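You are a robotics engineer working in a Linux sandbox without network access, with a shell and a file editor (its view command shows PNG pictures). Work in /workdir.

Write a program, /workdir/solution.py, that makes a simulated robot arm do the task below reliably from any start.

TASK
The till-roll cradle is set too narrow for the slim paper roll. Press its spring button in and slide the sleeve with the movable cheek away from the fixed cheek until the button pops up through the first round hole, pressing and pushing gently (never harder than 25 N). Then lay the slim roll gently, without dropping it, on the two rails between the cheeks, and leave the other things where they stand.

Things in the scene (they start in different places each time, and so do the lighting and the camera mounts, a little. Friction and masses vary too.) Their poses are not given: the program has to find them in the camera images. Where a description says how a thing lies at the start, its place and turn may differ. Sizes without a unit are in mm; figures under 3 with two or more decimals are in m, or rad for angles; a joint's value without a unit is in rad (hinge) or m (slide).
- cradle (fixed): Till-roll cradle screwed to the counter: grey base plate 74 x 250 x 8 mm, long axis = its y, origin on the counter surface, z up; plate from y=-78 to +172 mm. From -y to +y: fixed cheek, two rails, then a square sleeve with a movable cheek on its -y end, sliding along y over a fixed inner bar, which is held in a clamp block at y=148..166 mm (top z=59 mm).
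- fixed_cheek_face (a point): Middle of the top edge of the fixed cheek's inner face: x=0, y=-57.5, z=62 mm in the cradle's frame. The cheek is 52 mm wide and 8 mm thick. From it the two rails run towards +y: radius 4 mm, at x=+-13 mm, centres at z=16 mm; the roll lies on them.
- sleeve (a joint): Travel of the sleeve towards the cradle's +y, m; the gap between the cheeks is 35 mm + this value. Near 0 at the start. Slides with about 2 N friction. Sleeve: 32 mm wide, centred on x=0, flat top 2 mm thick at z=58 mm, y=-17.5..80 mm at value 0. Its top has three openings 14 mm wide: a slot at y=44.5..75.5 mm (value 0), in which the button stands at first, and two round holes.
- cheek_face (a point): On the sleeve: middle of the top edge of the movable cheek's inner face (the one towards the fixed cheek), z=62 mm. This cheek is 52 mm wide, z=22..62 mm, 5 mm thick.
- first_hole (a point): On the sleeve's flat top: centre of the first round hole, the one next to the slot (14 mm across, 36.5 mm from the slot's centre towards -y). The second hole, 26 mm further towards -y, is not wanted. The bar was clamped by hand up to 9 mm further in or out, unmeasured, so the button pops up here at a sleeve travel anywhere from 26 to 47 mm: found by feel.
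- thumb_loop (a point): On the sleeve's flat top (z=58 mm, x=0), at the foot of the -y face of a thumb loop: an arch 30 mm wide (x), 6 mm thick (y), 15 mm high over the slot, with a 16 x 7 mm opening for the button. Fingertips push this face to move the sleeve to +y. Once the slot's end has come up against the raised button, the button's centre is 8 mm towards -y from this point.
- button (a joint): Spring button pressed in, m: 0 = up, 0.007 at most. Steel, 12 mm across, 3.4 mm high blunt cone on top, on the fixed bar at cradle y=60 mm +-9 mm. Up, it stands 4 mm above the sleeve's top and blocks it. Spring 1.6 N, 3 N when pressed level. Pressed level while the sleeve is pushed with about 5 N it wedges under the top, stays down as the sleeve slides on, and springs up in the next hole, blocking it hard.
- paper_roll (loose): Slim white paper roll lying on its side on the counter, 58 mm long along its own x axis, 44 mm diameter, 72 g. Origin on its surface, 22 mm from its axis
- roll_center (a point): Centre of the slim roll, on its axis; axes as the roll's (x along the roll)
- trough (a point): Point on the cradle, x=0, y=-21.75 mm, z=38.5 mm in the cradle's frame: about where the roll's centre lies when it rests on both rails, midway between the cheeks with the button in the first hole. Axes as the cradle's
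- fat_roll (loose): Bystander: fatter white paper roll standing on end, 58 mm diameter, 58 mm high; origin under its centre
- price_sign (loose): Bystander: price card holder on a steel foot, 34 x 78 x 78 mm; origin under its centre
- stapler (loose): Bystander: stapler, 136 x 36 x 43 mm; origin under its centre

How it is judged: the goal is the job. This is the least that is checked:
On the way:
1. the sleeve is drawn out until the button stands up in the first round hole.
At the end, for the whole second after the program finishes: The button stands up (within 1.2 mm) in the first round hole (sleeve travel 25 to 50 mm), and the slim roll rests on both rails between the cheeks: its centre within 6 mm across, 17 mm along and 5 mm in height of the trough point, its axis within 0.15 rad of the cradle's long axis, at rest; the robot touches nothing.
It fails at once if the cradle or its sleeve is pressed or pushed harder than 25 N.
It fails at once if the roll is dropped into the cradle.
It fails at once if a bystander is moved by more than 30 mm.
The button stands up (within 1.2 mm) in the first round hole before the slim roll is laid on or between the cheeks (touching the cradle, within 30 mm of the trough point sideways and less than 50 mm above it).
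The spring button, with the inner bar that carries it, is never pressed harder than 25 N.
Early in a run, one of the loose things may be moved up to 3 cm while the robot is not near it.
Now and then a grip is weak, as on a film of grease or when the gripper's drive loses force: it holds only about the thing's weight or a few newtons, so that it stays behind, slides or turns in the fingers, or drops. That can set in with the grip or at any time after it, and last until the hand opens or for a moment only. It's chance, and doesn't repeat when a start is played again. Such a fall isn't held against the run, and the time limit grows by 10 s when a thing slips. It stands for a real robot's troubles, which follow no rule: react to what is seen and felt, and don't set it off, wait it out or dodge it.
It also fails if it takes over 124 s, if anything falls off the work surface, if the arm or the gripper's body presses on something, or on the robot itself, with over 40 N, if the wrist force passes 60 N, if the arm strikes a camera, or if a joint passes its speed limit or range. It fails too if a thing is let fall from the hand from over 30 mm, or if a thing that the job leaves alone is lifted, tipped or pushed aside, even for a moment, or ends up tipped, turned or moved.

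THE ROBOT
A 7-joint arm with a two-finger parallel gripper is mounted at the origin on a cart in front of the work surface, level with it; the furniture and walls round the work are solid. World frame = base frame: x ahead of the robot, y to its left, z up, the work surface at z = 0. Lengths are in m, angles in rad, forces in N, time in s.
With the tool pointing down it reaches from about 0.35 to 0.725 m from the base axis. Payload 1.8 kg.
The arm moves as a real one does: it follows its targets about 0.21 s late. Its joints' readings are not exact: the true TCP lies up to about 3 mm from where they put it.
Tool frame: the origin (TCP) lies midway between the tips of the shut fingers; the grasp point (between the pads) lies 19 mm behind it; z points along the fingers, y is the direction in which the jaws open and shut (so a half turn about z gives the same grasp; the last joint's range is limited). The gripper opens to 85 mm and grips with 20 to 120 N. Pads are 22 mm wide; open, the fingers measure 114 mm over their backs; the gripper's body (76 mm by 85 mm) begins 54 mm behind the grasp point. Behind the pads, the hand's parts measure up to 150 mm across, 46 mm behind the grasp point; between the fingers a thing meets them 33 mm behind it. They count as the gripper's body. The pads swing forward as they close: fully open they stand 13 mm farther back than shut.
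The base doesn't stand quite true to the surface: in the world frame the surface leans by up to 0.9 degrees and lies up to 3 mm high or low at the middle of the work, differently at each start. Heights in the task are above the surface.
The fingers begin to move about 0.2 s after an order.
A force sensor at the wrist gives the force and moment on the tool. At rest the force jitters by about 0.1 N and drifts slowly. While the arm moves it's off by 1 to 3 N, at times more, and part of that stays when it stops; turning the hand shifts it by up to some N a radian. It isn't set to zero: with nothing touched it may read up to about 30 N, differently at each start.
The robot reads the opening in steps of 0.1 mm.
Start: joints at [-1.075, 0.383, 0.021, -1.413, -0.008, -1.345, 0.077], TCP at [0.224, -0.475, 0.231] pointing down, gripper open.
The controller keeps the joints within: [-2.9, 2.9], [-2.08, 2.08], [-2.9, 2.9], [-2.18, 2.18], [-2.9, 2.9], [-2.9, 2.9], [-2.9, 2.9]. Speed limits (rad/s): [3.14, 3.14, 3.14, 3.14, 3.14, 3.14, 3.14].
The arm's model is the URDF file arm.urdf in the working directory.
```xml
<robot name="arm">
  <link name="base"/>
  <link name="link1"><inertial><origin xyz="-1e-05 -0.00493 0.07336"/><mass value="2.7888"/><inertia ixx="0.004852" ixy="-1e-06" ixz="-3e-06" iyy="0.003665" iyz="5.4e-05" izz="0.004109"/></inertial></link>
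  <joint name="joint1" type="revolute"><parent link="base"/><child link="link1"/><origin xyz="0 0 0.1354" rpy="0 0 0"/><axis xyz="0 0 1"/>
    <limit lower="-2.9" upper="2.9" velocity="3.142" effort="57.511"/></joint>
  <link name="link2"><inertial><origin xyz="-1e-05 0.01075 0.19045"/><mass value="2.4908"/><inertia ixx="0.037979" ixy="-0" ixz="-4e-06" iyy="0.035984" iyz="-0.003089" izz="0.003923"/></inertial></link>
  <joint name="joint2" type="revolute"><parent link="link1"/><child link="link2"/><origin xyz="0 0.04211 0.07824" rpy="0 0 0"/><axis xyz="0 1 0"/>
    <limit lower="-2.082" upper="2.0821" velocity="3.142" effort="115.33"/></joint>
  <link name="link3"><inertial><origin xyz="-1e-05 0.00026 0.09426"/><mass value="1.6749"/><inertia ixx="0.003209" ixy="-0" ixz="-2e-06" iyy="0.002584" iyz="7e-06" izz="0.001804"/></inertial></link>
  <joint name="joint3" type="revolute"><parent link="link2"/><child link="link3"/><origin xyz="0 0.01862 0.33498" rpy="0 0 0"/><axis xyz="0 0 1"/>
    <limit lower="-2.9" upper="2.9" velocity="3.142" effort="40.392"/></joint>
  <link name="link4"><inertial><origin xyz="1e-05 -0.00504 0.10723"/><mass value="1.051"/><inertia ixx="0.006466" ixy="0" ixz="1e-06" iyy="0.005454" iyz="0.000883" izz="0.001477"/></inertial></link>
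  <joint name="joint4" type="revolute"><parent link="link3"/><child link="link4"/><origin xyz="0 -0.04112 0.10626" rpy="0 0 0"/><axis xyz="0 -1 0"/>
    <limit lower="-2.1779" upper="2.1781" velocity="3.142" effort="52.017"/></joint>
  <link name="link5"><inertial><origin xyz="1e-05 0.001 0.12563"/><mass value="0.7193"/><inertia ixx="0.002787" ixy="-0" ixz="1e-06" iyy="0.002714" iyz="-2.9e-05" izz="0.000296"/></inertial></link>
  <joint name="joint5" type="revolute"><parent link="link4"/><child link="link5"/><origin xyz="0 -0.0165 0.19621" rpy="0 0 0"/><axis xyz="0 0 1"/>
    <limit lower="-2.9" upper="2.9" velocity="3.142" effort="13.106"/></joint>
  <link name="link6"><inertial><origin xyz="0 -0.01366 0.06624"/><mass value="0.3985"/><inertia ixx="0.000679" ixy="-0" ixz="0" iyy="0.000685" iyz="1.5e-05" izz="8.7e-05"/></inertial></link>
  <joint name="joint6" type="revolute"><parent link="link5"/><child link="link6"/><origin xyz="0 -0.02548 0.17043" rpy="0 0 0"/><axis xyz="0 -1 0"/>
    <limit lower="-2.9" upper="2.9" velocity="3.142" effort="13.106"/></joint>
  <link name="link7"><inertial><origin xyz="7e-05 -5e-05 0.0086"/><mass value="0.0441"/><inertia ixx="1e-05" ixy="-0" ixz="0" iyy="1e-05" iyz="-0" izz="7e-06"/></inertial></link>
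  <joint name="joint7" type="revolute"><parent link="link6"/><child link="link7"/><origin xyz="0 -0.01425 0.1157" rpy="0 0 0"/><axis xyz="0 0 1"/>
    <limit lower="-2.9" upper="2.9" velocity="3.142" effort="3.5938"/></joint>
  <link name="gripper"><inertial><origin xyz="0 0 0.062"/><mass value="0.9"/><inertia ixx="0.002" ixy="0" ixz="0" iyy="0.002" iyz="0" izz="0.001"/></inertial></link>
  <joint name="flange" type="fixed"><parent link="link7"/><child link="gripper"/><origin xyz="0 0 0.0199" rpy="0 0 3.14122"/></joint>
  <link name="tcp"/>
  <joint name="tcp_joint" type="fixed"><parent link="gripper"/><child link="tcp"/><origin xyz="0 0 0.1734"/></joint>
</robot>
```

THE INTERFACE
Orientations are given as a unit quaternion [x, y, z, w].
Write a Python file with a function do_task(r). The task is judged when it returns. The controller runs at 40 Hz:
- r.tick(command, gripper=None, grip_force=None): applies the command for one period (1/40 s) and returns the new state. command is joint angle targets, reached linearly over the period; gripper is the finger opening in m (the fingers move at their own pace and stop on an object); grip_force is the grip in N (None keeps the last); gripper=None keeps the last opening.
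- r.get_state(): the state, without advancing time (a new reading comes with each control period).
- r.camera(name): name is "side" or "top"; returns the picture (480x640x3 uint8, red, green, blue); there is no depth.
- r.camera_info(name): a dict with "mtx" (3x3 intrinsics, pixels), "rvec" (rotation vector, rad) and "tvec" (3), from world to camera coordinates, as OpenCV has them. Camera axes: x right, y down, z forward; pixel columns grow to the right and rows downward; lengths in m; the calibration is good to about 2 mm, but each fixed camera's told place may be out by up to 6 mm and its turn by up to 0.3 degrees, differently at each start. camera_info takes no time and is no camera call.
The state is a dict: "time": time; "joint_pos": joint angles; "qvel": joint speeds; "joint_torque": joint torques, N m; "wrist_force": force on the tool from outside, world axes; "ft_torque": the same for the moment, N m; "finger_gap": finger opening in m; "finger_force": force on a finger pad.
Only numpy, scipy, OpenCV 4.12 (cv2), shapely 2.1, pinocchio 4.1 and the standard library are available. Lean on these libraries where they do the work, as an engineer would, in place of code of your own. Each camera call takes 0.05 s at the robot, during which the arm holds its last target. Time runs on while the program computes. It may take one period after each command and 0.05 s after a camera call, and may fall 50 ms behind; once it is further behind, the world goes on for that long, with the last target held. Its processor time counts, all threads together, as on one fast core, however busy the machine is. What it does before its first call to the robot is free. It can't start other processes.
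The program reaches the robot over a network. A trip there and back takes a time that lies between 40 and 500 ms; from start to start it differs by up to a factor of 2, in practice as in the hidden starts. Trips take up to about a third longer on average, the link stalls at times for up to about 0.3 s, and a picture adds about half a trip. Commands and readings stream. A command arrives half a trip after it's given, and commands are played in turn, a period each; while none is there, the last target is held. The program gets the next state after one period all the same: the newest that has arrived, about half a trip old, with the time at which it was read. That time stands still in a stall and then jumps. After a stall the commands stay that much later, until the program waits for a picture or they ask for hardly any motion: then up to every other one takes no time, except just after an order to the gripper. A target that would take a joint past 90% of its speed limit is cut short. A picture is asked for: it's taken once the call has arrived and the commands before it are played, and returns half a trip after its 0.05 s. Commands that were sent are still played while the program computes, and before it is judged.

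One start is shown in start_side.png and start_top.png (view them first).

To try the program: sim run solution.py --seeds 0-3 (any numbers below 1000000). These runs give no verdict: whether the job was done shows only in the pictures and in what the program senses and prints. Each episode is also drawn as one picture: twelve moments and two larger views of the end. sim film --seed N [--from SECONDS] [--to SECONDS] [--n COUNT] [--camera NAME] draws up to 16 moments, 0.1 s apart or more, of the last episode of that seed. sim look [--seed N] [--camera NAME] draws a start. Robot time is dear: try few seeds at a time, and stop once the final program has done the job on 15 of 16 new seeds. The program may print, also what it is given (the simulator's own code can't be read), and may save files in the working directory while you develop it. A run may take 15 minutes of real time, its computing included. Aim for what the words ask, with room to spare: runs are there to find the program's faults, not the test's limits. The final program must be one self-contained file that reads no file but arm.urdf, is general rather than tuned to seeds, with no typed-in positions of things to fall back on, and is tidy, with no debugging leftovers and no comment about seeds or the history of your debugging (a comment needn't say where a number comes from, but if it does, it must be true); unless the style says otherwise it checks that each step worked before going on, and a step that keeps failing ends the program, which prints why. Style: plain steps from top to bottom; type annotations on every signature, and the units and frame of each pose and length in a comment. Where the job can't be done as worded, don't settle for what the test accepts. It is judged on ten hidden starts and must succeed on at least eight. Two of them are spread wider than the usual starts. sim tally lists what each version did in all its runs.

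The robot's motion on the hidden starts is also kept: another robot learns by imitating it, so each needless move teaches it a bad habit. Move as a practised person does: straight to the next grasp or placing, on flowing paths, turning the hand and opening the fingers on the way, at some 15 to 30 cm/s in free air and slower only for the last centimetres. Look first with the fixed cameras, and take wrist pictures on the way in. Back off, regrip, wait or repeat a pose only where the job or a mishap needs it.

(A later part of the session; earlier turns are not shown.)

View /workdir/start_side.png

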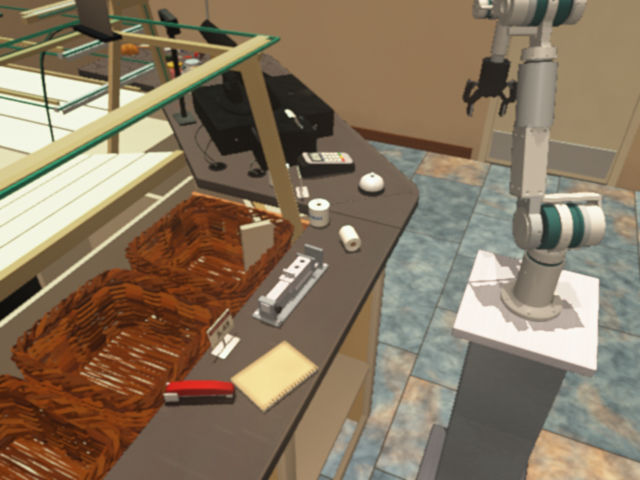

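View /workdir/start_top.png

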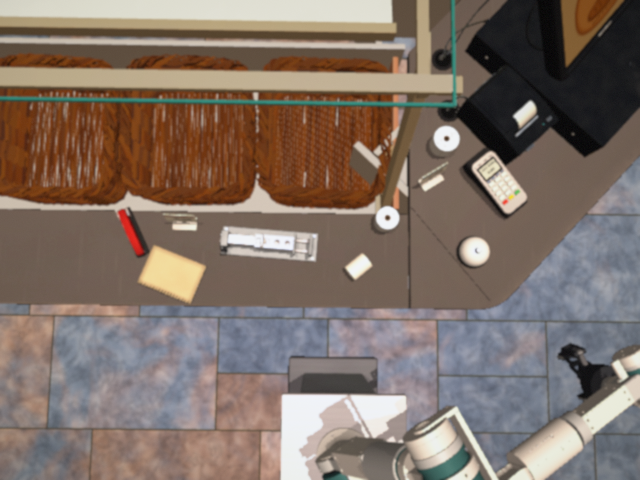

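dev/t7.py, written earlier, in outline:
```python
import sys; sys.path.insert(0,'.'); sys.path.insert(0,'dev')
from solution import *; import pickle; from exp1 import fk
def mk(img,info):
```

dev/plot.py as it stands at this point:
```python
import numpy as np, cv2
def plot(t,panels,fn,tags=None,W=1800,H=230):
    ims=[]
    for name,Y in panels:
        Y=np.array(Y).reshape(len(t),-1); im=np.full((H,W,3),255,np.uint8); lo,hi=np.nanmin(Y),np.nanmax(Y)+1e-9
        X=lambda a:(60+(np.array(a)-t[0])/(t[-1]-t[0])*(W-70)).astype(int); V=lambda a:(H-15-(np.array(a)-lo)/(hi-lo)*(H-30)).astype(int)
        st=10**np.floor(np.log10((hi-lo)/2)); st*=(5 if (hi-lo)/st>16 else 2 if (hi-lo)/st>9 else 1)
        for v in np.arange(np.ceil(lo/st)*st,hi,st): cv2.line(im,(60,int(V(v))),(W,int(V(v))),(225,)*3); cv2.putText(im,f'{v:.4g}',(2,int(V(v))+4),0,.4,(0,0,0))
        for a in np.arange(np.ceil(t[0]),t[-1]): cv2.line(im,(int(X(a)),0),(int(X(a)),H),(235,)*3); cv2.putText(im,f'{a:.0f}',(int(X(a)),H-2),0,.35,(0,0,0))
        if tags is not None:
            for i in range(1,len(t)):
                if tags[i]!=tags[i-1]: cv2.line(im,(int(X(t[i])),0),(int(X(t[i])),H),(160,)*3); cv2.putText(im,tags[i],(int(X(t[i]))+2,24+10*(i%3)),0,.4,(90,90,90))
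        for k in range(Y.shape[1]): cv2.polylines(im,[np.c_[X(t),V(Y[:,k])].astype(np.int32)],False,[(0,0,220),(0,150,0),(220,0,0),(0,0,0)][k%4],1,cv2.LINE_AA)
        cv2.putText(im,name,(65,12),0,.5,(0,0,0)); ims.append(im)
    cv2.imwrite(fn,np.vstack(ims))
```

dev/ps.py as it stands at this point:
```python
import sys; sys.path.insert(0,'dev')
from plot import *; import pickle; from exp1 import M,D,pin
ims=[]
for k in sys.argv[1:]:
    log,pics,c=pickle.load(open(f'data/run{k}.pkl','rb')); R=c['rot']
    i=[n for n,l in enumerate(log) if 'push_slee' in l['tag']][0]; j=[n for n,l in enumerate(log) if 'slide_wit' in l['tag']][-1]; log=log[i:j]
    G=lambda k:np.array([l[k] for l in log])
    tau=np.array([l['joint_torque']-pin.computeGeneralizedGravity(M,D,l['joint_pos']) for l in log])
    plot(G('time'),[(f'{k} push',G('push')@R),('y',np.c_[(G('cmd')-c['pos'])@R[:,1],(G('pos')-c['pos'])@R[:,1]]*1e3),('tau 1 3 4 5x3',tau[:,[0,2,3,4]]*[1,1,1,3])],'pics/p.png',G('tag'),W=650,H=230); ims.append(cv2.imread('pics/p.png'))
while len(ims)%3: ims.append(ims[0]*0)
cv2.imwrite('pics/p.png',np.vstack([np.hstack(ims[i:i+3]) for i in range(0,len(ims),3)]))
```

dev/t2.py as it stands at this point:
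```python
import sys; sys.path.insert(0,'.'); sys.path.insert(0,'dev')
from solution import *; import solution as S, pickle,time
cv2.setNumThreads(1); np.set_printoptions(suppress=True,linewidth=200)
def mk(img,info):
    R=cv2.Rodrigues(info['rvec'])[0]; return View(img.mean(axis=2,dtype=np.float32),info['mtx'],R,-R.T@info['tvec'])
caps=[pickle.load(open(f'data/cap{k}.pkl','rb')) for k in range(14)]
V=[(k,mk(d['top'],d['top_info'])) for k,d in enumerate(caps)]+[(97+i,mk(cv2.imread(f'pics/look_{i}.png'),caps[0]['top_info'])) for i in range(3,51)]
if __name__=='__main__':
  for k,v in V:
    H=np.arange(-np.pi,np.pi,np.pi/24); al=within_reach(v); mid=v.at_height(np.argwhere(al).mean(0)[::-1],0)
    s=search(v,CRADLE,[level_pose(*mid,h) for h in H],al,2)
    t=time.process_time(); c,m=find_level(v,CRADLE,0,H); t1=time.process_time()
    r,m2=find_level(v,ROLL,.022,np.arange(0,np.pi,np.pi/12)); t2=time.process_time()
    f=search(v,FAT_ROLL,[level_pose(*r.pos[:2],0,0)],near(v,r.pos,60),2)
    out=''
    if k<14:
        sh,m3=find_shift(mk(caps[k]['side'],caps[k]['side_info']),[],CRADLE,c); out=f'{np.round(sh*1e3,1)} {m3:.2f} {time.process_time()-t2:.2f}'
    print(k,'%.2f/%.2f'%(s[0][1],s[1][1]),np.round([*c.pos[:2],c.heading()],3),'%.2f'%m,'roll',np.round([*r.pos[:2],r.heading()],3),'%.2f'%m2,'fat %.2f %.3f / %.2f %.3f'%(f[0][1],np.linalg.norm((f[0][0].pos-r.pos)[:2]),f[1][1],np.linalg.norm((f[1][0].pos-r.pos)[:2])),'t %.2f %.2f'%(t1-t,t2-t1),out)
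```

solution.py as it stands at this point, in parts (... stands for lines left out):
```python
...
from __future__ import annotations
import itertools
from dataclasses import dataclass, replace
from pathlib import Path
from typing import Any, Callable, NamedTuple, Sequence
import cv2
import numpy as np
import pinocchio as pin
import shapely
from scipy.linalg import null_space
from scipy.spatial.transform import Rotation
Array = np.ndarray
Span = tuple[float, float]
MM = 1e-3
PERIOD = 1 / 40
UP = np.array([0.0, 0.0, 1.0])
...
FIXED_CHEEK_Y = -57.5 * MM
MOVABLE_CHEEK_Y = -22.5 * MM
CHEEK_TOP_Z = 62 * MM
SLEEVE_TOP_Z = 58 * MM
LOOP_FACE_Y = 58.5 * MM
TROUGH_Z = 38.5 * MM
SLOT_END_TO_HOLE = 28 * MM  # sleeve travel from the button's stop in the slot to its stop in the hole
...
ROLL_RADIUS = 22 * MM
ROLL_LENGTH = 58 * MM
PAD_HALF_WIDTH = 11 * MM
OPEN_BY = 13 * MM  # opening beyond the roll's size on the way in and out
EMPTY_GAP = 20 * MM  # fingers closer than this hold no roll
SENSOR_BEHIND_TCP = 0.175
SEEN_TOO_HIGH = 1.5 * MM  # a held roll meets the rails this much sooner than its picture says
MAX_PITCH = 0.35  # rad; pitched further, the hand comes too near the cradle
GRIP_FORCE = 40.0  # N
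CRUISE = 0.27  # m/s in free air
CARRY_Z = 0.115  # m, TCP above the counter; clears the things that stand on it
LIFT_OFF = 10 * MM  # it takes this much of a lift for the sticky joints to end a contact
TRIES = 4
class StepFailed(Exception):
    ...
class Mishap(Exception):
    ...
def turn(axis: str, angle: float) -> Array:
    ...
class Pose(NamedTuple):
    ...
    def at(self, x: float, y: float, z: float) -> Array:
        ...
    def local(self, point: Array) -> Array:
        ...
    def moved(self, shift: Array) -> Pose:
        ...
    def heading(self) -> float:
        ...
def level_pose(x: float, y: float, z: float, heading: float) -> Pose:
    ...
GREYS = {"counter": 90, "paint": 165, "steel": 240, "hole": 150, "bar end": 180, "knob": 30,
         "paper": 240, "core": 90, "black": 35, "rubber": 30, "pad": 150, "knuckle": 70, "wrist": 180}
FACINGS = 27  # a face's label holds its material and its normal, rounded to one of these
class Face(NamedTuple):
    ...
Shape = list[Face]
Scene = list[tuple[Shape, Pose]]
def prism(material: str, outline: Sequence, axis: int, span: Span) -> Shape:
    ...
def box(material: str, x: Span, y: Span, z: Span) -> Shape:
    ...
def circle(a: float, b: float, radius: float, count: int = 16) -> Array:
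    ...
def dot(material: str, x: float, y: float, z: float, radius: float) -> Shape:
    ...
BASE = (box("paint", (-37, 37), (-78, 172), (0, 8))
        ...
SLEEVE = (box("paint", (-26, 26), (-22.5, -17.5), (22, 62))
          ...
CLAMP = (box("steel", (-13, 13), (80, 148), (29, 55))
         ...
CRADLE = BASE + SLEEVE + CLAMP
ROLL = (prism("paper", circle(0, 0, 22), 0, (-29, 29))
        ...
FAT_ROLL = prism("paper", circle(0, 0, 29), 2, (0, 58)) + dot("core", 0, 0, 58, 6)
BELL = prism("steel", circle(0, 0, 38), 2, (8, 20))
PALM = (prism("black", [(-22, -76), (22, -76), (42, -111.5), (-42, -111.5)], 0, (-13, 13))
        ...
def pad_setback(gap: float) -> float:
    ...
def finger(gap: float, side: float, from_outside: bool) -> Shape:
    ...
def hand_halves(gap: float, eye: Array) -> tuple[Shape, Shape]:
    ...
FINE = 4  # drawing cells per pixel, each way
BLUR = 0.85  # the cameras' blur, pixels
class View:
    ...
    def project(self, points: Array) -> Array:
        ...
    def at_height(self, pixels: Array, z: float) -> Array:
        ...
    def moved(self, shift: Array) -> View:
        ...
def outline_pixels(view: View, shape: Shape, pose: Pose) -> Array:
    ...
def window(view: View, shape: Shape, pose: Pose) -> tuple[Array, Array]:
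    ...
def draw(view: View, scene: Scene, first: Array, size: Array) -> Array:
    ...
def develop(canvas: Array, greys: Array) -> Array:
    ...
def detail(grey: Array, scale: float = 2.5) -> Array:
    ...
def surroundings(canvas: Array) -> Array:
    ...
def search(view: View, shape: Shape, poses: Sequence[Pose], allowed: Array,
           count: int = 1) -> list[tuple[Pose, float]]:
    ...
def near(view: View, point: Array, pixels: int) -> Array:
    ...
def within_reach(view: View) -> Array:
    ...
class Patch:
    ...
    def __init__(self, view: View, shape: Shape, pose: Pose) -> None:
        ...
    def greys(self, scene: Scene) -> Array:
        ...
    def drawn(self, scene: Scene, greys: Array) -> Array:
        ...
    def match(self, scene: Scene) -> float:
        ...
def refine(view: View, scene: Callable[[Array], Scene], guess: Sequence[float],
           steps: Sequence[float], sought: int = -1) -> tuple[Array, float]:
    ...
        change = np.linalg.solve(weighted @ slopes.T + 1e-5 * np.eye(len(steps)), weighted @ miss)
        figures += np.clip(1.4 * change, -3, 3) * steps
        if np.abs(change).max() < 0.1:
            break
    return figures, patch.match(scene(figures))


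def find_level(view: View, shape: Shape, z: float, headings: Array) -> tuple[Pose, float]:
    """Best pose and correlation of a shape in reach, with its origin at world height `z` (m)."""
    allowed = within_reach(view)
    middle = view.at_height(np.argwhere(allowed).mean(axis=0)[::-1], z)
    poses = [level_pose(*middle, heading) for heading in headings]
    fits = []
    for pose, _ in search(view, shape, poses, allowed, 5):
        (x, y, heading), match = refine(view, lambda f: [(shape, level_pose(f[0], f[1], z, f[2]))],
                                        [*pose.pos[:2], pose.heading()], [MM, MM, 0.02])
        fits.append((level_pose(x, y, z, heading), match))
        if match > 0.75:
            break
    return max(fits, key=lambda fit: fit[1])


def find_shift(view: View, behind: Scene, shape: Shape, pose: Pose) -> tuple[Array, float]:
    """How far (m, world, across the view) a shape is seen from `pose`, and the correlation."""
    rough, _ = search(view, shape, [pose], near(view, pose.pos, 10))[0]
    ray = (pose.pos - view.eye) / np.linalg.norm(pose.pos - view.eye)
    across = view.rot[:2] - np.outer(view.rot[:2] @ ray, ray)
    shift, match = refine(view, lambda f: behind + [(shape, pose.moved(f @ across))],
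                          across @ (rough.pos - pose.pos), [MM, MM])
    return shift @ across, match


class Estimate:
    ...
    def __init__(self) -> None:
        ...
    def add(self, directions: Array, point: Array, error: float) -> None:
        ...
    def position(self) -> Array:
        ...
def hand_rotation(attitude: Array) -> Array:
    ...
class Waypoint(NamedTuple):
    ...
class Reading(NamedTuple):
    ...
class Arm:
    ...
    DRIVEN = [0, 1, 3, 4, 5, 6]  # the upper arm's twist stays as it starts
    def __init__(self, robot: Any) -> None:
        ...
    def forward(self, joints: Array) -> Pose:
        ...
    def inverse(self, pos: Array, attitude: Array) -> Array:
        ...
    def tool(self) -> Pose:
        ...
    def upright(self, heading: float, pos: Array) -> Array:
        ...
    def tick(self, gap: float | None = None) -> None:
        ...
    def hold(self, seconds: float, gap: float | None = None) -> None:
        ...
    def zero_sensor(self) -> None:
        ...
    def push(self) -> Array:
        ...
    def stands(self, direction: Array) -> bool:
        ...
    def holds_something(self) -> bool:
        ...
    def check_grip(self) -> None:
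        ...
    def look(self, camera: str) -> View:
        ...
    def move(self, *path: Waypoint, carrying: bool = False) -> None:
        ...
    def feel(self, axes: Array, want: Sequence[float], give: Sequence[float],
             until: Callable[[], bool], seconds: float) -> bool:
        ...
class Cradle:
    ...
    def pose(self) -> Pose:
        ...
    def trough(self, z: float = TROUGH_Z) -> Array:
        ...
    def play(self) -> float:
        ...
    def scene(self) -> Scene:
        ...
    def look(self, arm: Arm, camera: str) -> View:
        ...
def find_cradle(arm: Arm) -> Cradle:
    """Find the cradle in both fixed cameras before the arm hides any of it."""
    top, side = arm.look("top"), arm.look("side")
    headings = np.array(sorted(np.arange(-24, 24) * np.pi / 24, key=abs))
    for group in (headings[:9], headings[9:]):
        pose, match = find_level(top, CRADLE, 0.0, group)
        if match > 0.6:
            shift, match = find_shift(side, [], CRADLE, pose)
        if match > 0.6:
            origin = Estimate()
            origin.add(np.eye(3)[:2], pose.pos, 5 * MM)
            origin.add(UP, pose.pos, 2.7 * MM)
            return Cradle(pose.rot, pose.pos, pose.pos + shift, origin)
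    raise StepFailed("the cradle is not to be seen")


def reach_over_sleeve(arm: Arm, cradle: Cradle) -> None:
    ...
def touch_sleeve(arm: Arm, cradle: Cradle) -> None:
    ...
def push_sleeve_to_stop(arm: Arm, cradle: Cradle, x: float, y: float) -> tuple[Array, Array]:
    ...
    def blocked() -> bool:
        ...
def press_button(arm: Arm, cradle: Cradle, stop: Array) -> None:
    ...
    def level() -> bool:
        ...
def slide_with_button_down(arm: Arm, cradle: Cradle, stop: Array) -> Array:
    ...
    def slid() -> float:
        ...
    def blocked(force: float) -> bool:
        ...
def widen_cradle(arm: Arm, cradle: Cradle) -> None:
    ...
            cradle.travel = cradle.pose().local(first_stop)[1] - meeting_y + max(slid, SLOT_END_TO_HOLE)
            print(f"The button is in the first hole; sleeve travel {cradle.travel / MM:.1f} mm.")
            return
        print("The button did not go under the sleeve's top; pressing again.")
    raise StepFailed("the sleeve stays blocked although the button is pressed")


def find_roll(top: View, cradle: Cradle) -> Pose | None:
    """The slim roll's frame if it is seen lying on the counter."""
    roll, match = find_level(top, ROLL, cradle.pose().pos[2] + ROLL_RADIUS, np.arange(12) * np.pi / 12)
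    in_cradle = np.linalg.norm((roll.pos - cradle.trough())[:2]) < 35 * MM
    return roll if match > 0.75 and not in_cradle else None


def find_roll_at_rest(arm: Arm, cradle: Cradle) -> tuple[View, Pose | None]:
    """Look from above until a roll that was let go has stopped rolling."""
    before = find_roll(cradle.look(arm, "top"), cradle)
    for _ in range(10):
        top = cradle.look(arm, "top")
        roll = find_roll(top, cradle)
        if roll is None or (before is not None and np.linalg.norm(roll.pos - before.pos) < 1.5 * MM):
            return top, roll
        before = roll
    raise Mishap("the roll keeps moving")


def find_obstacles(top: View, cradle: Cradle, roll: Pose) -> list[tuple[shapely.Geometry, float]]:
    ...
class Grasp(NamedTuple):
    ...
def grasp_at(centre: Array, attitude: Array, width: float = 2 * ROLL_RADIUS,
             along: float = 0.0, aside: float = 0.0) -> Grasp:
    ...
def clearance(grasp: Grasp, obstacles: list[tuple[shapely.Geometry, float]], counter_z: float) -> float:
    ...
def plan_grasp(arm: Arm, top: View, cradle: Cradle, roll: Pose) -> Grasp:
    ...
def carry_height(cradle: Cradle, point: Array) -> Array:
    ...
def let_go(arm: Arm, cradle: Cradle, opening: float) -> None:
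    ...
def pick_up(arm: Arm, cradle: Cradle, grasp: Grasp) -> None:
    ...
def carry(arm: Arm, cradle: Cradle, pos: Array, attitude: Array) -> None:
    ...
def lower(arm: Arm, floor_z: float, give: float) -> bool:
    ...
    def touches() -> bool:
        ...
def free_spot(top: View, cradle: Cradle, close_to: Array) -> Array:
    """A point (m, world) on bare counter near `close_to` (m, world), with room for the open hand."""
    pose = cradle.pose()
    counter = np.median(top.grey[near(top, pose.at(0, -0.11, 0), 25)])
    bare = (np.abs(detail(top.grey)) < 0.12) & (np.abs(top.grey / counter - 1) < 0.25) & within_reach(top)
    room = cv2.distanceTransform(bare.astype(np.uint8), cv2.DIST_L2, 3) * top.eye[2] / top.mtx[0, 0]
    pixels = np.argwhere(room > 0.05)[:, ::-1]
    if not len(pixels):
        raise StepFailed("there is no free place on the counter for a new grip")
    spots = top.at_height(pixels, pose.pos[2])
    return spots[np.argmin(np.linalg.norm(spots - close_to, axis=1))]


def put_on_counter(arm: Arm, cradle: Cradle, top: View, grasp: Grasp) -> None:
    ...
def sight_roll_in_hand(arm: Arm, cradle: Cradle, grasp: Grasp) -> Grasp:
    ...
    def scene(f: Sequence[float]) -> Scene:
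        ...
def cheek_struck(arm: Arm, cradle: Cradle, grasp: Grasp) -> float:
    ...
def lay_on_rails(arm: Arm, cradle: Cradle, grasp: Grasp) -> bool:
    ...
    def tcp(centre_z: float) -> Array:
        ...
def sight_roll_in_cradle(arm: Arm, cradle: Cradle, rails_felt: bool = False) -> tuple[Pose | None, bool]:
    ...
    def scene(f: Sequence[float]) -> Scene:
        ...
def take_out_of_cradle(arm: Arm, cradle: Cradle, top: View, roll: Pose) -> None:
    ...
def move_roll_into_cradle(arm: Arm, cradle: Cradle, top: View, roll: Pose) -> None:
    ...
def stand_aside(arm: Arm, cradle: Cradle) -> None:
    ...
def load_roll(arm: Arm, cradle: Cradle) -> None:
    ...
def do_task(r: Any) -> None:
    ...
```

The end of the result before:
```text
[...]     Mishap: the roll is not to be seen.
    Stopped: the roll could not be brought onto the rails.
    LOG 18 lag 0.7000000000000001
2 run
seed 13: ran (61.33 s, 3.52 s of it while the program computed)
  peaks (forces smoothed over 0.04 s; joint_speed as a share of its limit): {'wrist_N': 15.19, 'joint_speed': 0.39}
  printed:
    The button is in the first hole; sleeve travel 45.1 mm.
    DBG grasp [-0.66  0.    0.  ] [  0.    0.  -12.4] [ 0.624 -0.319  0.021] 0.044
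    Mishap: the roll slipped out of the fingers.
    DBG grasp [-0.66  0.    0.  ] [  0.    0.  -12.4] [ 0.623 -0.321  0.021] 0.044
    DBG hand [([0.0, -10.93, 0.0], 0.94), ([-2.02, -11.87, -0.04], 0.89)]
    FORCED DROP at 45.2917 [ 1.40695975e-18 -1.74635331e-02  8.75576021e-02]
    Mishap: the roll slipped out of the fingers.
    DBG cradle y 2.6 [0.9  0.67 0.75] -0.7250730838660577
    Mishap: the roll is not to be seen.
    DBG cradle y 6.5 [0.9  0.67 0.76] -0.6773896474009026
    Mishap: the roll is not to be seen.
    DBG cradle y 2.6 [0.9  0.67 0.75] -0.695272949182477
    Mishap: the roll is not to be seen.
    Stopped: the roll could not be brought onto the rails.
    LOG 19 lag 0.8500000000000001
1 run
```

```bash
cd /workdir; cat > dev/last.py <<'E'
import pickle,cv2,numpy as np,sys
rows=[]
for k in sys.argv[1:]:
    log,pics,c=pickle.load(open(f'data/run{k}.pkl','rb')); T=[]
    for n in('top','side'):
        _,im,info,st,tag=[p for p in pics if p[0]==n][-1]
        u=cv2.projectPoints((c['pos']+[0,-.03,.03])[None],info['rvec'],info['tvec'],info['mtx'],None)[0].ravel().astype(int)
        T.append(cv2.resize(im[u[1]-70:u[1]+70,u[0]-120:u[0]+120,::-1],None,fx=3.5,fy=3.5,interpolation=cv2.INTER_CUBIC))
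    rows.append(np.hstack(T))
cv2.imwrite('pics/z.png',np.vstack(rows))
E
python dev/last.py 17 18 19; sim film --seed 13 --from 45.3 --to 47.5 --n 12 --camera side
```

View /workdir/pics/z.png

```text
picture: /workdir/pics/part_0_13.png
```

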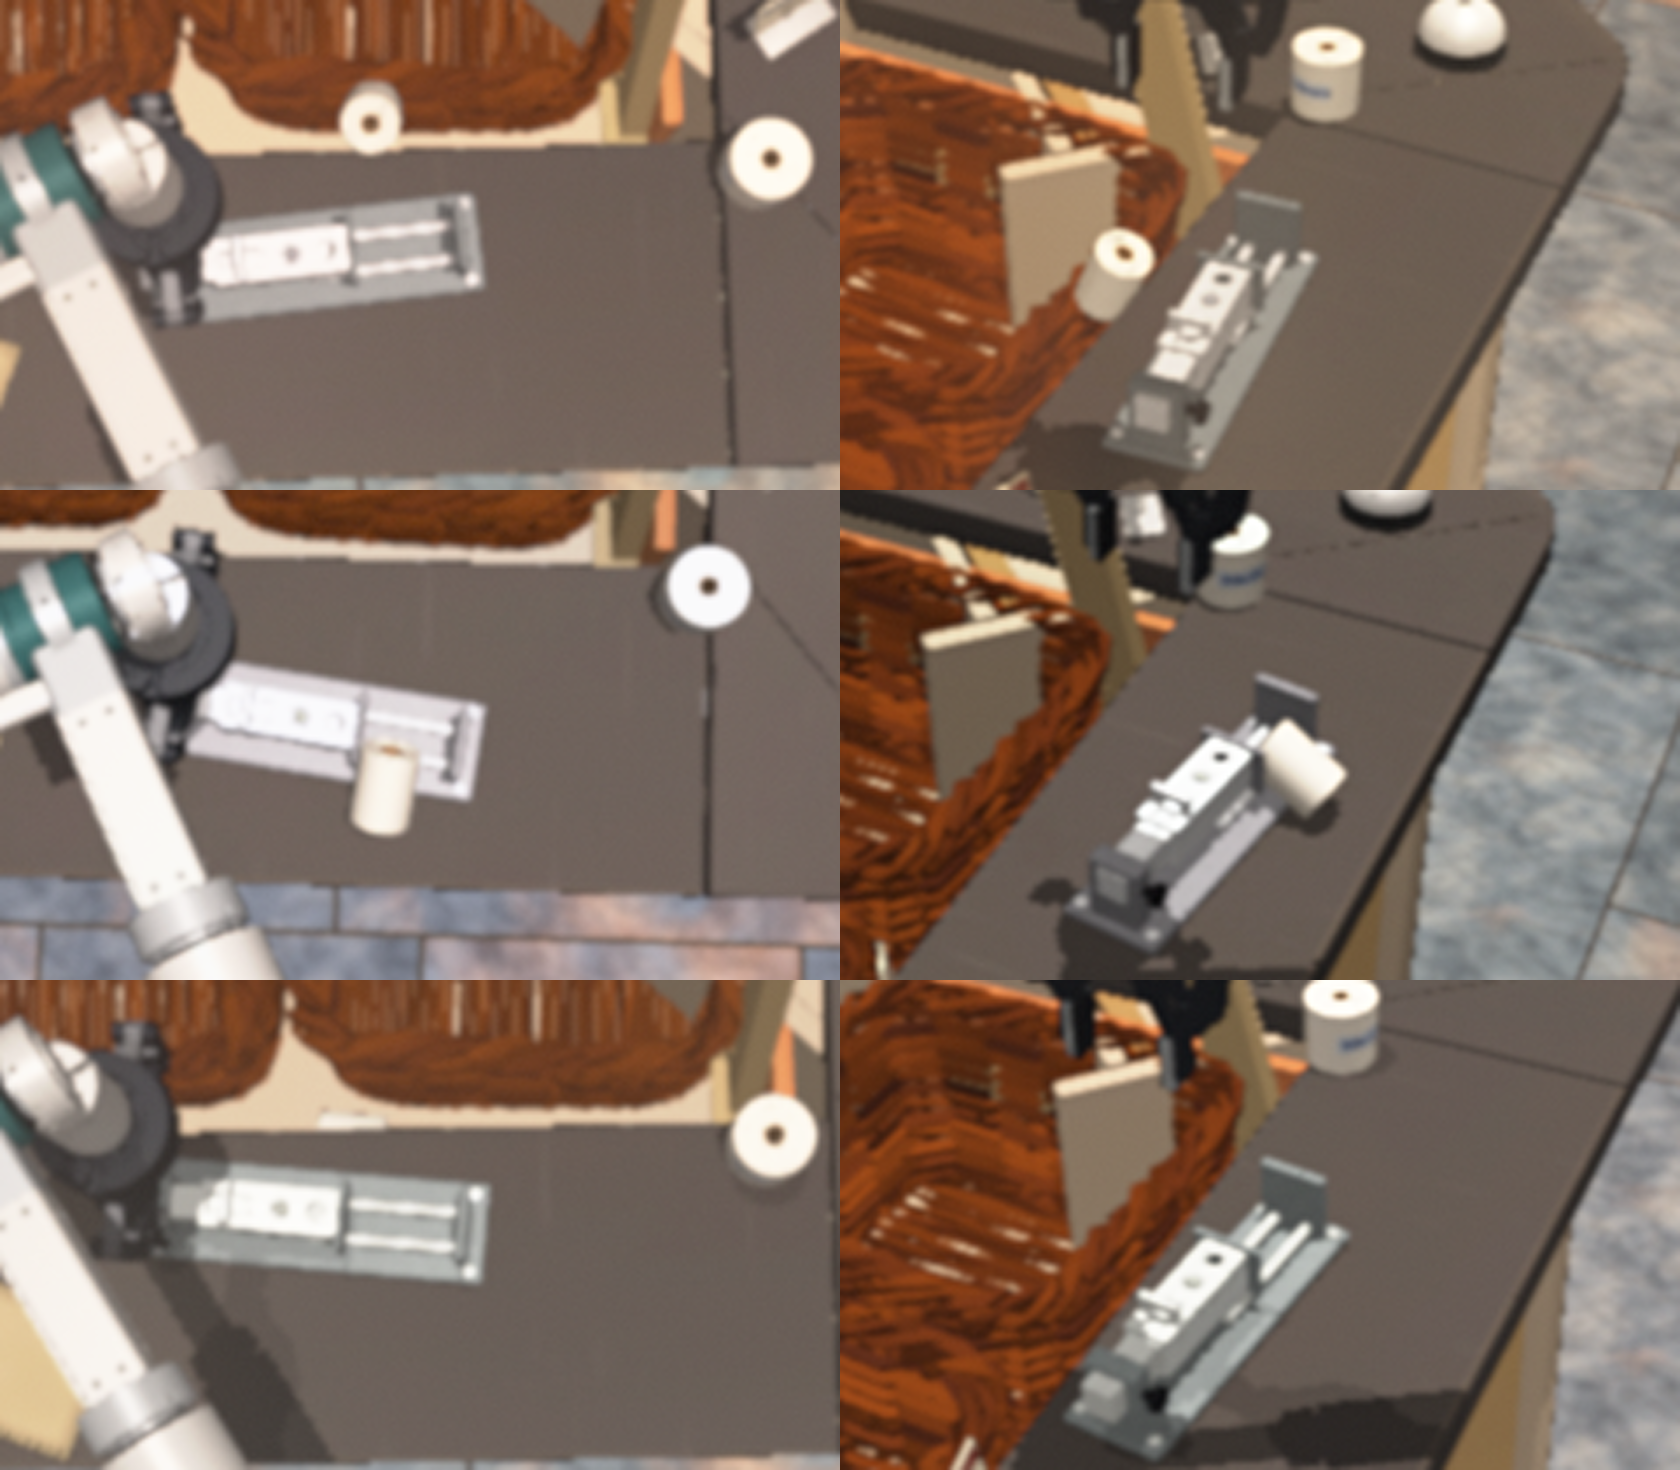

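```bash
cd /workdir; python - <<'E'
s=open('solution.py').read()
a=s.index('def find_level'); b=s.index('def find_shift')
s=s[:a]+'''def find_level(view: View, behind: Scene, shape: Shape, z: float, headings: Array,
               allowed: Array) -> tuple[Pose, float]:
    """Best pose of an upright shape with its origin at height `z` (m, world) in the `allowed` pixels.

    Also returns how much better the picture is matched with it than by the scene `behind` alone.
    """
    middle = view.at_height(np.argwhere(allowed).mean(axis=0)[::-1], z)
    fits = []
    for rough, _ in search(view, shape, [level_pose(*middle, heading) for heading in headings], allowed, 5):
        (x, y, heading), match = refine(view, lambda f: behind + [(shape, level_pose(f[0], f[1], z, f[2]))],
                                        [*rough.pos[:2], rough.heading()], [MM, MM, 0.02])
        pose = level_pose(x, y, z, heading)
        fits.append((pose, match - (Patch(view, shape, pose).match(behind) if behind else 0)))
        if fits[-1][1] > 0.75:
            break
    return max(fits, key=lambda fit: fit[1])


'''+s[b:]
s=s.replace("find_level(top, CRADLE, 0.0, group)","find_level(top, [], CRADLE, 0.0, group, within_reach(top))")
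a=s.index('def find_roll('); b=s.index('def find_roll_at_rest')
s=s[:a]+'''def find_roll(top: View, cradle: Cradle) -> Pose | None:
    """The slim roll's frame if it is seen lying on the counter, or leaning against the cradle's side."""
    pose, headings = cradle.pose(), np.arange(12) * np.pi / 12
    roll, match = find_level(top, [], ROLL, pose.pos[2] + ROLL_RADIUS, headings, within_reach(top))
    if match < 0.8:
        beside = near(top, cradle.trough(), 32) | near(top, pose.at(0, 0.04, 0), 32)
        roll, match = find_level(top, cradle.scene(), ROLL, pose.pos[2] + ROLL_RADIUS + 5 * MM, headings, beside)
        print("DBG beside", match, pose.local(roll.pos), roll.heading())
        if match < 0.3:
            return None
    x, y, _ = pose.local(roll.pos)
    return roll if abs(x) > 25 * MM or y < FIXED_CHEEK_Y - 15 * MM else None


'''+s[b:]
open('solution.py','w').write(s)
E
cat > dev/t9.py <<'E'
import sys; sys.path.insert(0,'.'); sys.path.insert(0,'dev')
from t7 import *; import time
for k in sys.argv[1:]:
    log,pics,cr=load(k); pose=cr.pose()
    _,im,info,st,tag=[p for p in pics if p[0]=='top'][-1]; top=mk(im,info).moved(pose.pos-cr.in_top)
    t=time.process_time(); r=find_roll(top,cr); print(k,r and r.pos, time.process_time()-t, find_level(top,[],ROLL,.022,np.arange(12)*np.pi/12,within_reach(top))[1])
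    if r:
        class A:
            upright=lambda s,h,p:np.array([h,0,0])
        g=plan_grasp(A(),top,cr,r); print(g.attitude,g.held*1e3,g.width,clearance(g,find_obstacles(top,cr,r),pose.pos[2])*1e3,'spot',pose.local(free_spot(top,cr,r.pos)),pose.local(free_spot(top,cr,cr.trough())))
E
python dev/t9.py 17 18 19 0 2 3 4 5 6 7 8 9 10 11 12; cat > dev/pg.py <<'E'
import sys; sys.path.insert(0,'dev')
from plot import *; import pickle
ims=[]
for k in sys.argv[1:]:
    log,pics,c=pickle.load(open(f'data/run{k}.pkl','rb'))
    i=[n for n,l in enumerate(log) if 'pick_up' in l['tag']][0]; log=log[i:i+640]
    G=lambda k:np.array([l[k] for l in log])
    plot(G('time'),[(f'{k} gap force z push',np.c_[G('finger_gap')*1e3,G('finger_force'),G('pos')[:,2]*500,-G('push')[:,2]*3])],'pics/p.png',G('tag'),H=300); ims.append(cv2.imread('pics/p.png'))
cv2.imwrite('pics/p.png',np.vstack(ims))
E
python dev/pg.py 15 19 16
```

View /workdir/pics/p.png

```text
DBG beside 0.5356727904290242 [-0.01  0.11  0.03] -0.028732443410421752
17 None 0.565791809 0.7353350199045205
DBG beside 0.6032505566147417 [-0.04 -0.01  0.03] 3.0344127291467924
18 [0.44 0.08 0.03] 0.5802128629999999 0.7152947712093839
[3.03 0.15 0.  ] [ -9.     0.   -11.39] 0.044 6.008660598441695 spot [-0.04 -0.13 -0.  ] [ 0.09 -0.09 -0.  ]
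DBG beside 0.47564145961140075 [0.08 0.03 0.03] 1.120505207687636
19 [0.63 0.19 0.03] 0.5427651890000003 0.6806595688359259
[1.12 0.3  0.  ] [ -9.     0.   -10.34] 0.044 5.4232616300463485 spot [ 0.03 -0.13  0.  ] [-0.09 -0.01  0.  ]
0 [ 0.53 -0.08  0.02] 0.20153410800000016 0.952551859194875
[1.28 0.   0.  ] [  0.     0.   -12.44] 0.044 26.40029307677492 spot [-0.01 -0.21 -0.  ] [-0.01 -0.21 -0.  ]
2 [ 0.57 -0.24  0.02] 0.2045513889999997 0.9559890450992311
[ 2.89 -0.3   0.  ] [ -9.     0.   -10.34] 0.044 4.974243382515791 spot [ 0.01 -0.23  0.  ] [ 0.09 -0.05  0.  ]
3 [ 0.41 -0.27  0.02] 0.20449525800000057 0.9844315010830685
[1.69 0.   0.  ] [  0.     0.   -12.44] 0.044 42.232202210658734 spot [-0.03 -0.37 -0.  ] [ 0.01 -0.12 -0.  ]
4 [ 0.47 -0.21  0.02] 0.22072377500000062 0.9629259461126202
[1.02 0.   0.  ] [  0.     0.   -12.44] 0.044 45.988195364172306 spot [ 0.03 -0.3   0.  ] [-0.09 -0.01  0.  ]
5 [ 0.41 -0.21  0.02] 0.20770210800000033 0.9414185596725185
[1.12 0.   0.  ] [  0.     0.   -12.44] 0.044 131.5637086458205 spot [-0.05 -0.22  0.  ] [-0.09 -0.03  0.  ]
6 [ 0.48 -0.16  0.02] 0.2124248719999997 0.9511272091366034
[2.55 0.   0.  ] [  0.     0.   -12.44] 0.044 68.05699772744934 spot [-0.06 -0.18 -0.  ] [-0.09 -0.04 -0.  ]
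7 [ 0.48 -0.19  0.02] 0.21359651199999963 0.9389056922548845
[1.76 0.   0.  ] [  0.     0.   -12.44] 0.044 41.4002930767749 spot [ 0.02 -0.25  0.  ] [ 0.09 -0.04  0.  ]
8 [ 0.44 -0.22  0.02] 0.21381182199999937 0.9476593249318825
[1.28 0.   0.  ] [  0.     0.   -12.44] 0.044 55.34652290782549 spot [-0.03 -0.27 -0.  ] [ 0.09 -0.16 -0.  ]
9 [ 0.44 -0.12  0.02] 0.2191325440000007 0.8797897155836502
[1.59 0.   0.  ] [  0.     0.   -12.44] 0.044 101.68704801746298 spot [ 0.04 -0.19  0.  ] [ 0.03 -0.13  0.  ]
10 [ 0.57 -0.24  0.02] 0.22396415700000105 0.8802381140573873
[1.07 0.   0.  ] [  0.     0.   -12.44] 0.044 67.65807194984974 spot [ 0.02 -0.29 -0.  ] [-0.09 -0.01 -0.  ]
11 [ 0.52 -0.22  0.02] 0.21464329299999996 0.9221012035175088
[1.08 0.   0.  ] [  0.     0.   -12.44] 0.044 46.433779680146856 spot [-0.15 -0.32  0.  ] [-0.09 -0.01  0.  ]
12 [ 0.41 -0.11  0.02] 0.21558191199999932 0.9810489241536415
[1.54 0.   0.  ] [  0.     0.   -12.44] 0.044 84.0418348821466 spot [ 0.   -0.15  0.  ] [ 0.01 -0.14  0.  ]
```

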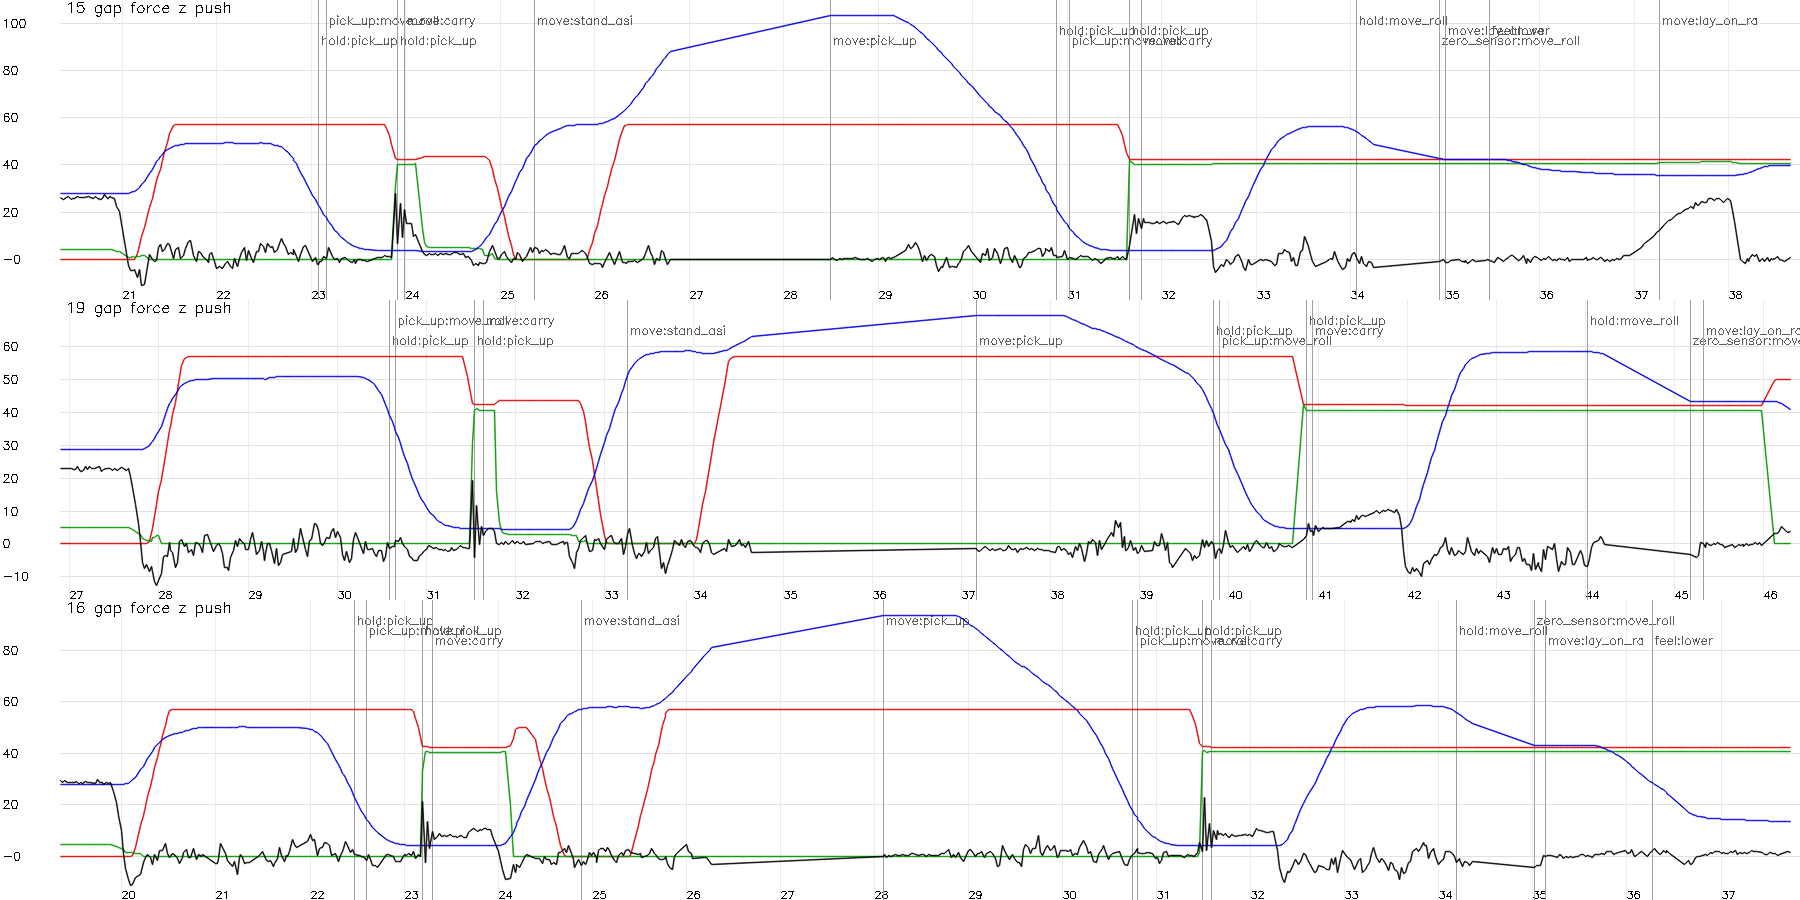

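```bash
cd /workdir; python - <<'E'
s=open('solution.py').read()
s=s.replace('''    Also returns how much better the picture is matched with it than by the scene `behind` alone.
''','''    Also returns the match, which is nil where the scene `behind` alone explains the picture.
''')
s=s.replace('''        fits.append((pose, match - (Patch(view, shape, pose).match(behind) if behind else 0)))
''','''        explained = bool(behind) and Patch(view, shape, pose).match(behind) > match - 0.25
        fits.append((pose, 0.0 if explained else match))
''').replace("        if match < 0.3:\n","        if match < 0.7:\n")
s=s.replace('''    pixels = np.argwhere(room > 0.05)[:, ::-1]
    if not len(pixels):
        raise StepFailed("there is no free place on the counter for a new grip")
    spots = top.at_height(pixels, pose.pos[2])
''','''    if room.max() < 0.05:
        raise StepFailed("there is no free place on the counter for a new grip")
    spots = top.at_height(np.argwhere(room >= min(room.max(), 0.068))[:, ::-1], pose.pos[2])
''')
open('solution.py','w').write(s)
E
python dev/t9.py 17 18 19 0 2 9 11
sed -i 's/find_level(v,/find_level(v,[],/' dev/t2.py
cat > dev/t10.py <<'E'
import sys; sys.path.insert(0,'.'); sys.path.insert(0,'dev')
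from t2 import *
from multiprocessing import Pool
class A:
    upright=lambda s,h,p:np.array([h,0,0])
def job(i):
    k,v=V[i]; H=np.array(sorted(np.arange(-24, 24) * np.pi / 24, key=abs))
    t=time.process_time(); c,m=find_level(v,[],CRADLE,0,H[:9],within_reach(v)); t=time.process_time()-t
    e=Estimate(); e.add(np.eye(3),c.pos,1); cr=Cradle(c.rot,c.pos,c.pos,e,.036)
    r=find_roll(v,cr); ob=find_obstacles(v,cr,r); o=''
    try: g=plan_grasp(A(),v,cr,r); o=f'lean {g.attitude[1]} along {g.held[0]*1e3} w {g.width} room {clearance(g,ob,0)*1e3:.1f}'
    except StepFailed as x: o=str(x)
    if k<14:
        sv=mk(caps[k]['side'],caps[k]['side_info']); f,m2=find_level(v,[],CRADLE,0,H[:9]+np.pi,within_reach(v)); o+=' side %.2f flipped %.2f %.2f'%(find_shift(sv,[],CRADLE,c)[1],m2,find_shift(sv,[],CRADLE,f)[1])
    return f'{k} {m:.2f} t{t:.2f} nobs {len(ob)-2} {o}'
with Pool(4) as p: print('\n'.join(p.map(job,range(len(V)))))
E
OMP_NUM_THREADS=1 python dev/t10.py
```

```text
DBG beside 0.3612140242614302 [-0.01  0.11  0.03] -0.028732443410421752
17 None 0.6119970449999999 0.7353350199045205
DBG beside 0.8788797370012412 [-0.04 -0.01  0.03] 3.0344127291467924
18 [0.44 0.08 0.03] 0.4570348770000001 0.7152947712093839
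[3.03 0.15 0.  ] [ -9.     0.   -11.39] 0.044 6.008660598441695 spot [-0.02 -0.16 -0.  ] [ 0.   -0.16 -0.  ]
DBG beside 0.39200720007770473 [0.08 0.03 0.03] 1.120505207687636
19 None 0.543139708 0.6806595688359259
0 [ 0.53 -0.08  0.02] 0.20399915899999987 0.952551859194875
[1.28 0.   0.  ] [  0.     0.   -12.44] 0.044 26.40029307677492 spot [ 0.02 -0.34 -0.  ] [ 0.02 -0.34 -0.  ]
2 [ 0.57 -0.24  0.02] 0.20587898999999954 0.9559890450992311
[ 2.89 -0.3   0.  ] [ -9.     0.   -10.34] 0.044 4.974243382515791 spot [-0.02 -0.25  0.  ] [-0.02 -0.25  0.  ]
9 [ 0.44 -0.12  0.02] 0.21387575199999986 0.8797897155836502
[1.59 0.   0.  ] [  0.     0.   -12.44] 0.044 101.68704801746298 spot [-0.03 -0.32  0.  ] [-0.02 -0.32  0.  ]
11 [ 0.52 -0.22  0.02] 0.21691349299999985 0.9221012035175088
[1.08 0.   0.  ] [  0.     0.   -12.44] 0.044 46.433779680146856 spot [ 0.02 -0.38  0.  ] [-0.11 -0.04  0.  ]
0 0.80 t0.27 nobs 1 lean 0.0 along 0.0 w 0.044 room 59.2 side 0.83 flipped 0.67 0.47
1 0.80 t0.27 nobs 2 lean 0.0 along 0.0 w 0.044 room 48.8 side 0.80 flipped 0.39 0.43
2 0.81 t0.26 nobs 1 lean 0.0 along 0.0 w 0.044 room 24.4 side 0.81 flipped 0.49 0.42
3 0.87 t0.25 nobs 0 lean 0.0 along 0.0 w 0.044 room 114.2 side 0.83 flipped 0.48 0.38
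4 0.87 t0.30 nobs 1 lean 0.0 along 0.0 w 0.044 room 53.2 side 0.83 flipped 0.56 0.42
5 0.86 t0.23 nobs 3 lean 0.0 along 0.0 w 0.044 room 64.9 side 0.84 flipped 0.56 0.35
6 0.88 t0.23 nobs 2 lean 0.0 along 0.0 w 0.044 room 48.3 side 0.86 flipped 0.48 0.52
7 0.77 t0.25 nobs 2 lean 0.0 along 0.0 w 0.044 room 6.5 side 0.81 flipped 0.44 0.30
8 0.88 t0.29 nobs 0 lean 0.0 along 0.0 w 0.044 room 76.3 side 0.79 flipped 0.48 0.35
9 0.81 t0.27 nobs 0 lean 0.0 along 0.0 w 0.044 room 117.1 side 0.83 flipped 0.57 0.35
10 0.89 t0.26 nobs 1 lean 0.0 along 0.0 w 0.044 room 56.7 side 0.89 flipped 0.57 0.42
11 0.77 t0.31 nobs 1 lean 0.0 along 0.0 w 0.044 room 79.2 side 0.79 flipped 0.35 0.23
12 0.92 t0.27 nobs 3 lean 0.0 along 0.0 w 0.044 room 10.0 side 0.86 flipped 0.77 0.39
13 0.82 t0.28 nobs 2 lean 0.0 along 0.0 w 0.044 room 29.1 side 0.81 flipped 0.47 0.24
100 0.82 t0.26 nobs 2 lean -0.15 along 0.0 w 0.044 room 10.0
101 0.84 t0.26 nobs 0 lean 0.0 along 0.0 w 0.044 room 83.3
102 0.68 t0.39 nobs 2 lean 0.0 along 0.0 w 0.044 room 18.3
103 0.87 t0.24 nobs 2 lean 0.0 along 0.0 w 0.044 room 29.4
104 0.82 t0.27 nobs 1 lean 0.0 along 0.0 w 0.044 room 41.8
105 0.85 t0.26 nobs 0 lean 0.0 along 0.0 w 0.044 room 179.5
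106 0.77 t0.25 nobs 2 lean 0.0 along 0.0 w 0.044 room 71.3
107 0.81 t0.26 nobs 2 lean 0.0 along 0.0 w 0.044 room 60.8
108 0.76 t0.27 nobs 2 lean 0.0 along 0.0 w 0.044 room 12.4
109 0.78 t0.25 nobs 2 lean 0.0 along 0.0 w 0.044 room 19.4
110 0.80 t0.25 nobs 1 lean 0.0 along 0.0 w 0.044 room 36.5
111 0.85 t0.26 nobs 1 lean 0.0 along 0.0 w 0.044 room 37.7
112 0.85 t0.23 nobs 2 lean 0.0 along 0.0 w 0.044 room 20.1
113 0.83 t0.27 nobs 2 lean -0.3 along 0.0 w 0.044 room 12.5
114 0.86 t0.27 nobs 0 lean 0.0 along 0.0 w 0.044 room 128.8
115 0.86 t0.28 nobs 3 lean 0.0 along 0.0 w 0.044 room 42.4
116 0.88 t0.26 nobs 1 lean 0.0 along 0.0 w 0.044 room 24.9
117 0.72 t0.46 nobs 0 lean 0.0 along 0.0 w 0.044 room 72.9
118 0.85 t0.26 nobs 1 lean 0.0 along 0.0 w 0.044 room 20.5
119 0.82 t0.26 nobs 0 lean 0.0 along 0.0 w 0.044 room 70.4
120 0.89 t0.26 nobs 3 lean 0.0 along 0.0 w 0.044 room 41.9
121 0.78 t0.25 nobs 2 lean 0.0 along 0.0 w 0.044 room 34.4
122 0.84 t0.26 nobs 1 lean -0.3 along 0.0 w 0.044 room 10.0
123 0.82 t0.27 nobs 0 lean 0.0 along 0.0 w 0.044 room 81.1
124 0.86 t0.24 nobs 2 lean 0.0 along 0.0 w 0.044 room 48.1
125 0.85 t0.25 nobs 1 lean 0.0 along 0.0 w 0.044 room 23.0
126 0.85 t0.25 nobs 1 lean 0.0 along 0.0 w 0.044 room 32.6
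127 0.90 t0.23 nobs 3 lean 0.0 along 0.0 w 0.044 room 36.5
128 0.81 t0.24 nobs 1 lean 0.0 along 0.0 w 0.044 room 29.6
129 0.77 t0.25 nobs 1 lean 0.0 along 0.0 w 0.044 room 40.3
130 0.80 t0.27 nobs 3 lean 0.0 along 0.0 w 0.044 room 6.4
131 0.78 t0.26 nobs 2 lean 0.0 along 0.0 w 0.044 room 36.2
132 0.82 t0.26 nobs 3 lean 0.0 along 0.0 w 0.044 room 70.7
133 0.85 t0.27 nobs 1 lean 0.0 along 0.0 w 0.044 room 19.1
134 0.81 t0.25 nobs 0 lean 0.0 along 0.0 w 0.044 room 342.2
135 0.81 t0.26 nobs 1 lean 0.0 along 0.0 w 0.044 room 28.0
136 0.84 t0.26 nobs 2 lean 0.0 along 0.0 w 0.044 room 48.0
137 0.81 t0.28 nobs 1 lean 0.0 along 0.0 w 0.044 room 51.9
138 0.87 t0.25 nobs 2 lean 0.0 along 0.0 w 0.044 room 62.0
139 0.80 t0.25 nobs 3 lean -0.3 along 0.0 w 0.044 room 7.9
140 0.79 t0.25 nobs 1 lean 0.0 along 0.0 w 0.044 room 32.9
141 0.81 t0.26 nobs 0 lean 0.0 along 0.0 w 0.044 room 124.9
142 0.88 t0.24 nobs 3 lean 0.0 along 0.0 w 0.044 room 24.4
143 0.80 t0.27 nobs 0 lean 0.0 along 0.0 w 0.044 room 196.1
144 0.82 t0.25 nobs 0 lean 0.0 along 0.0 w 0.044 room 133.7
145 0.86 t0.28 nobs 1 lean 0.0 along 0.0 w 0.044 room 19.7
146 0.72 t0.49 nobs 3 lean 0.0 along 0.0 w 0.044 room 48.3
147 0.84 t0.25 nobs 1 lean 0.0 along 0.0 w 0.044 room 86.2
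```

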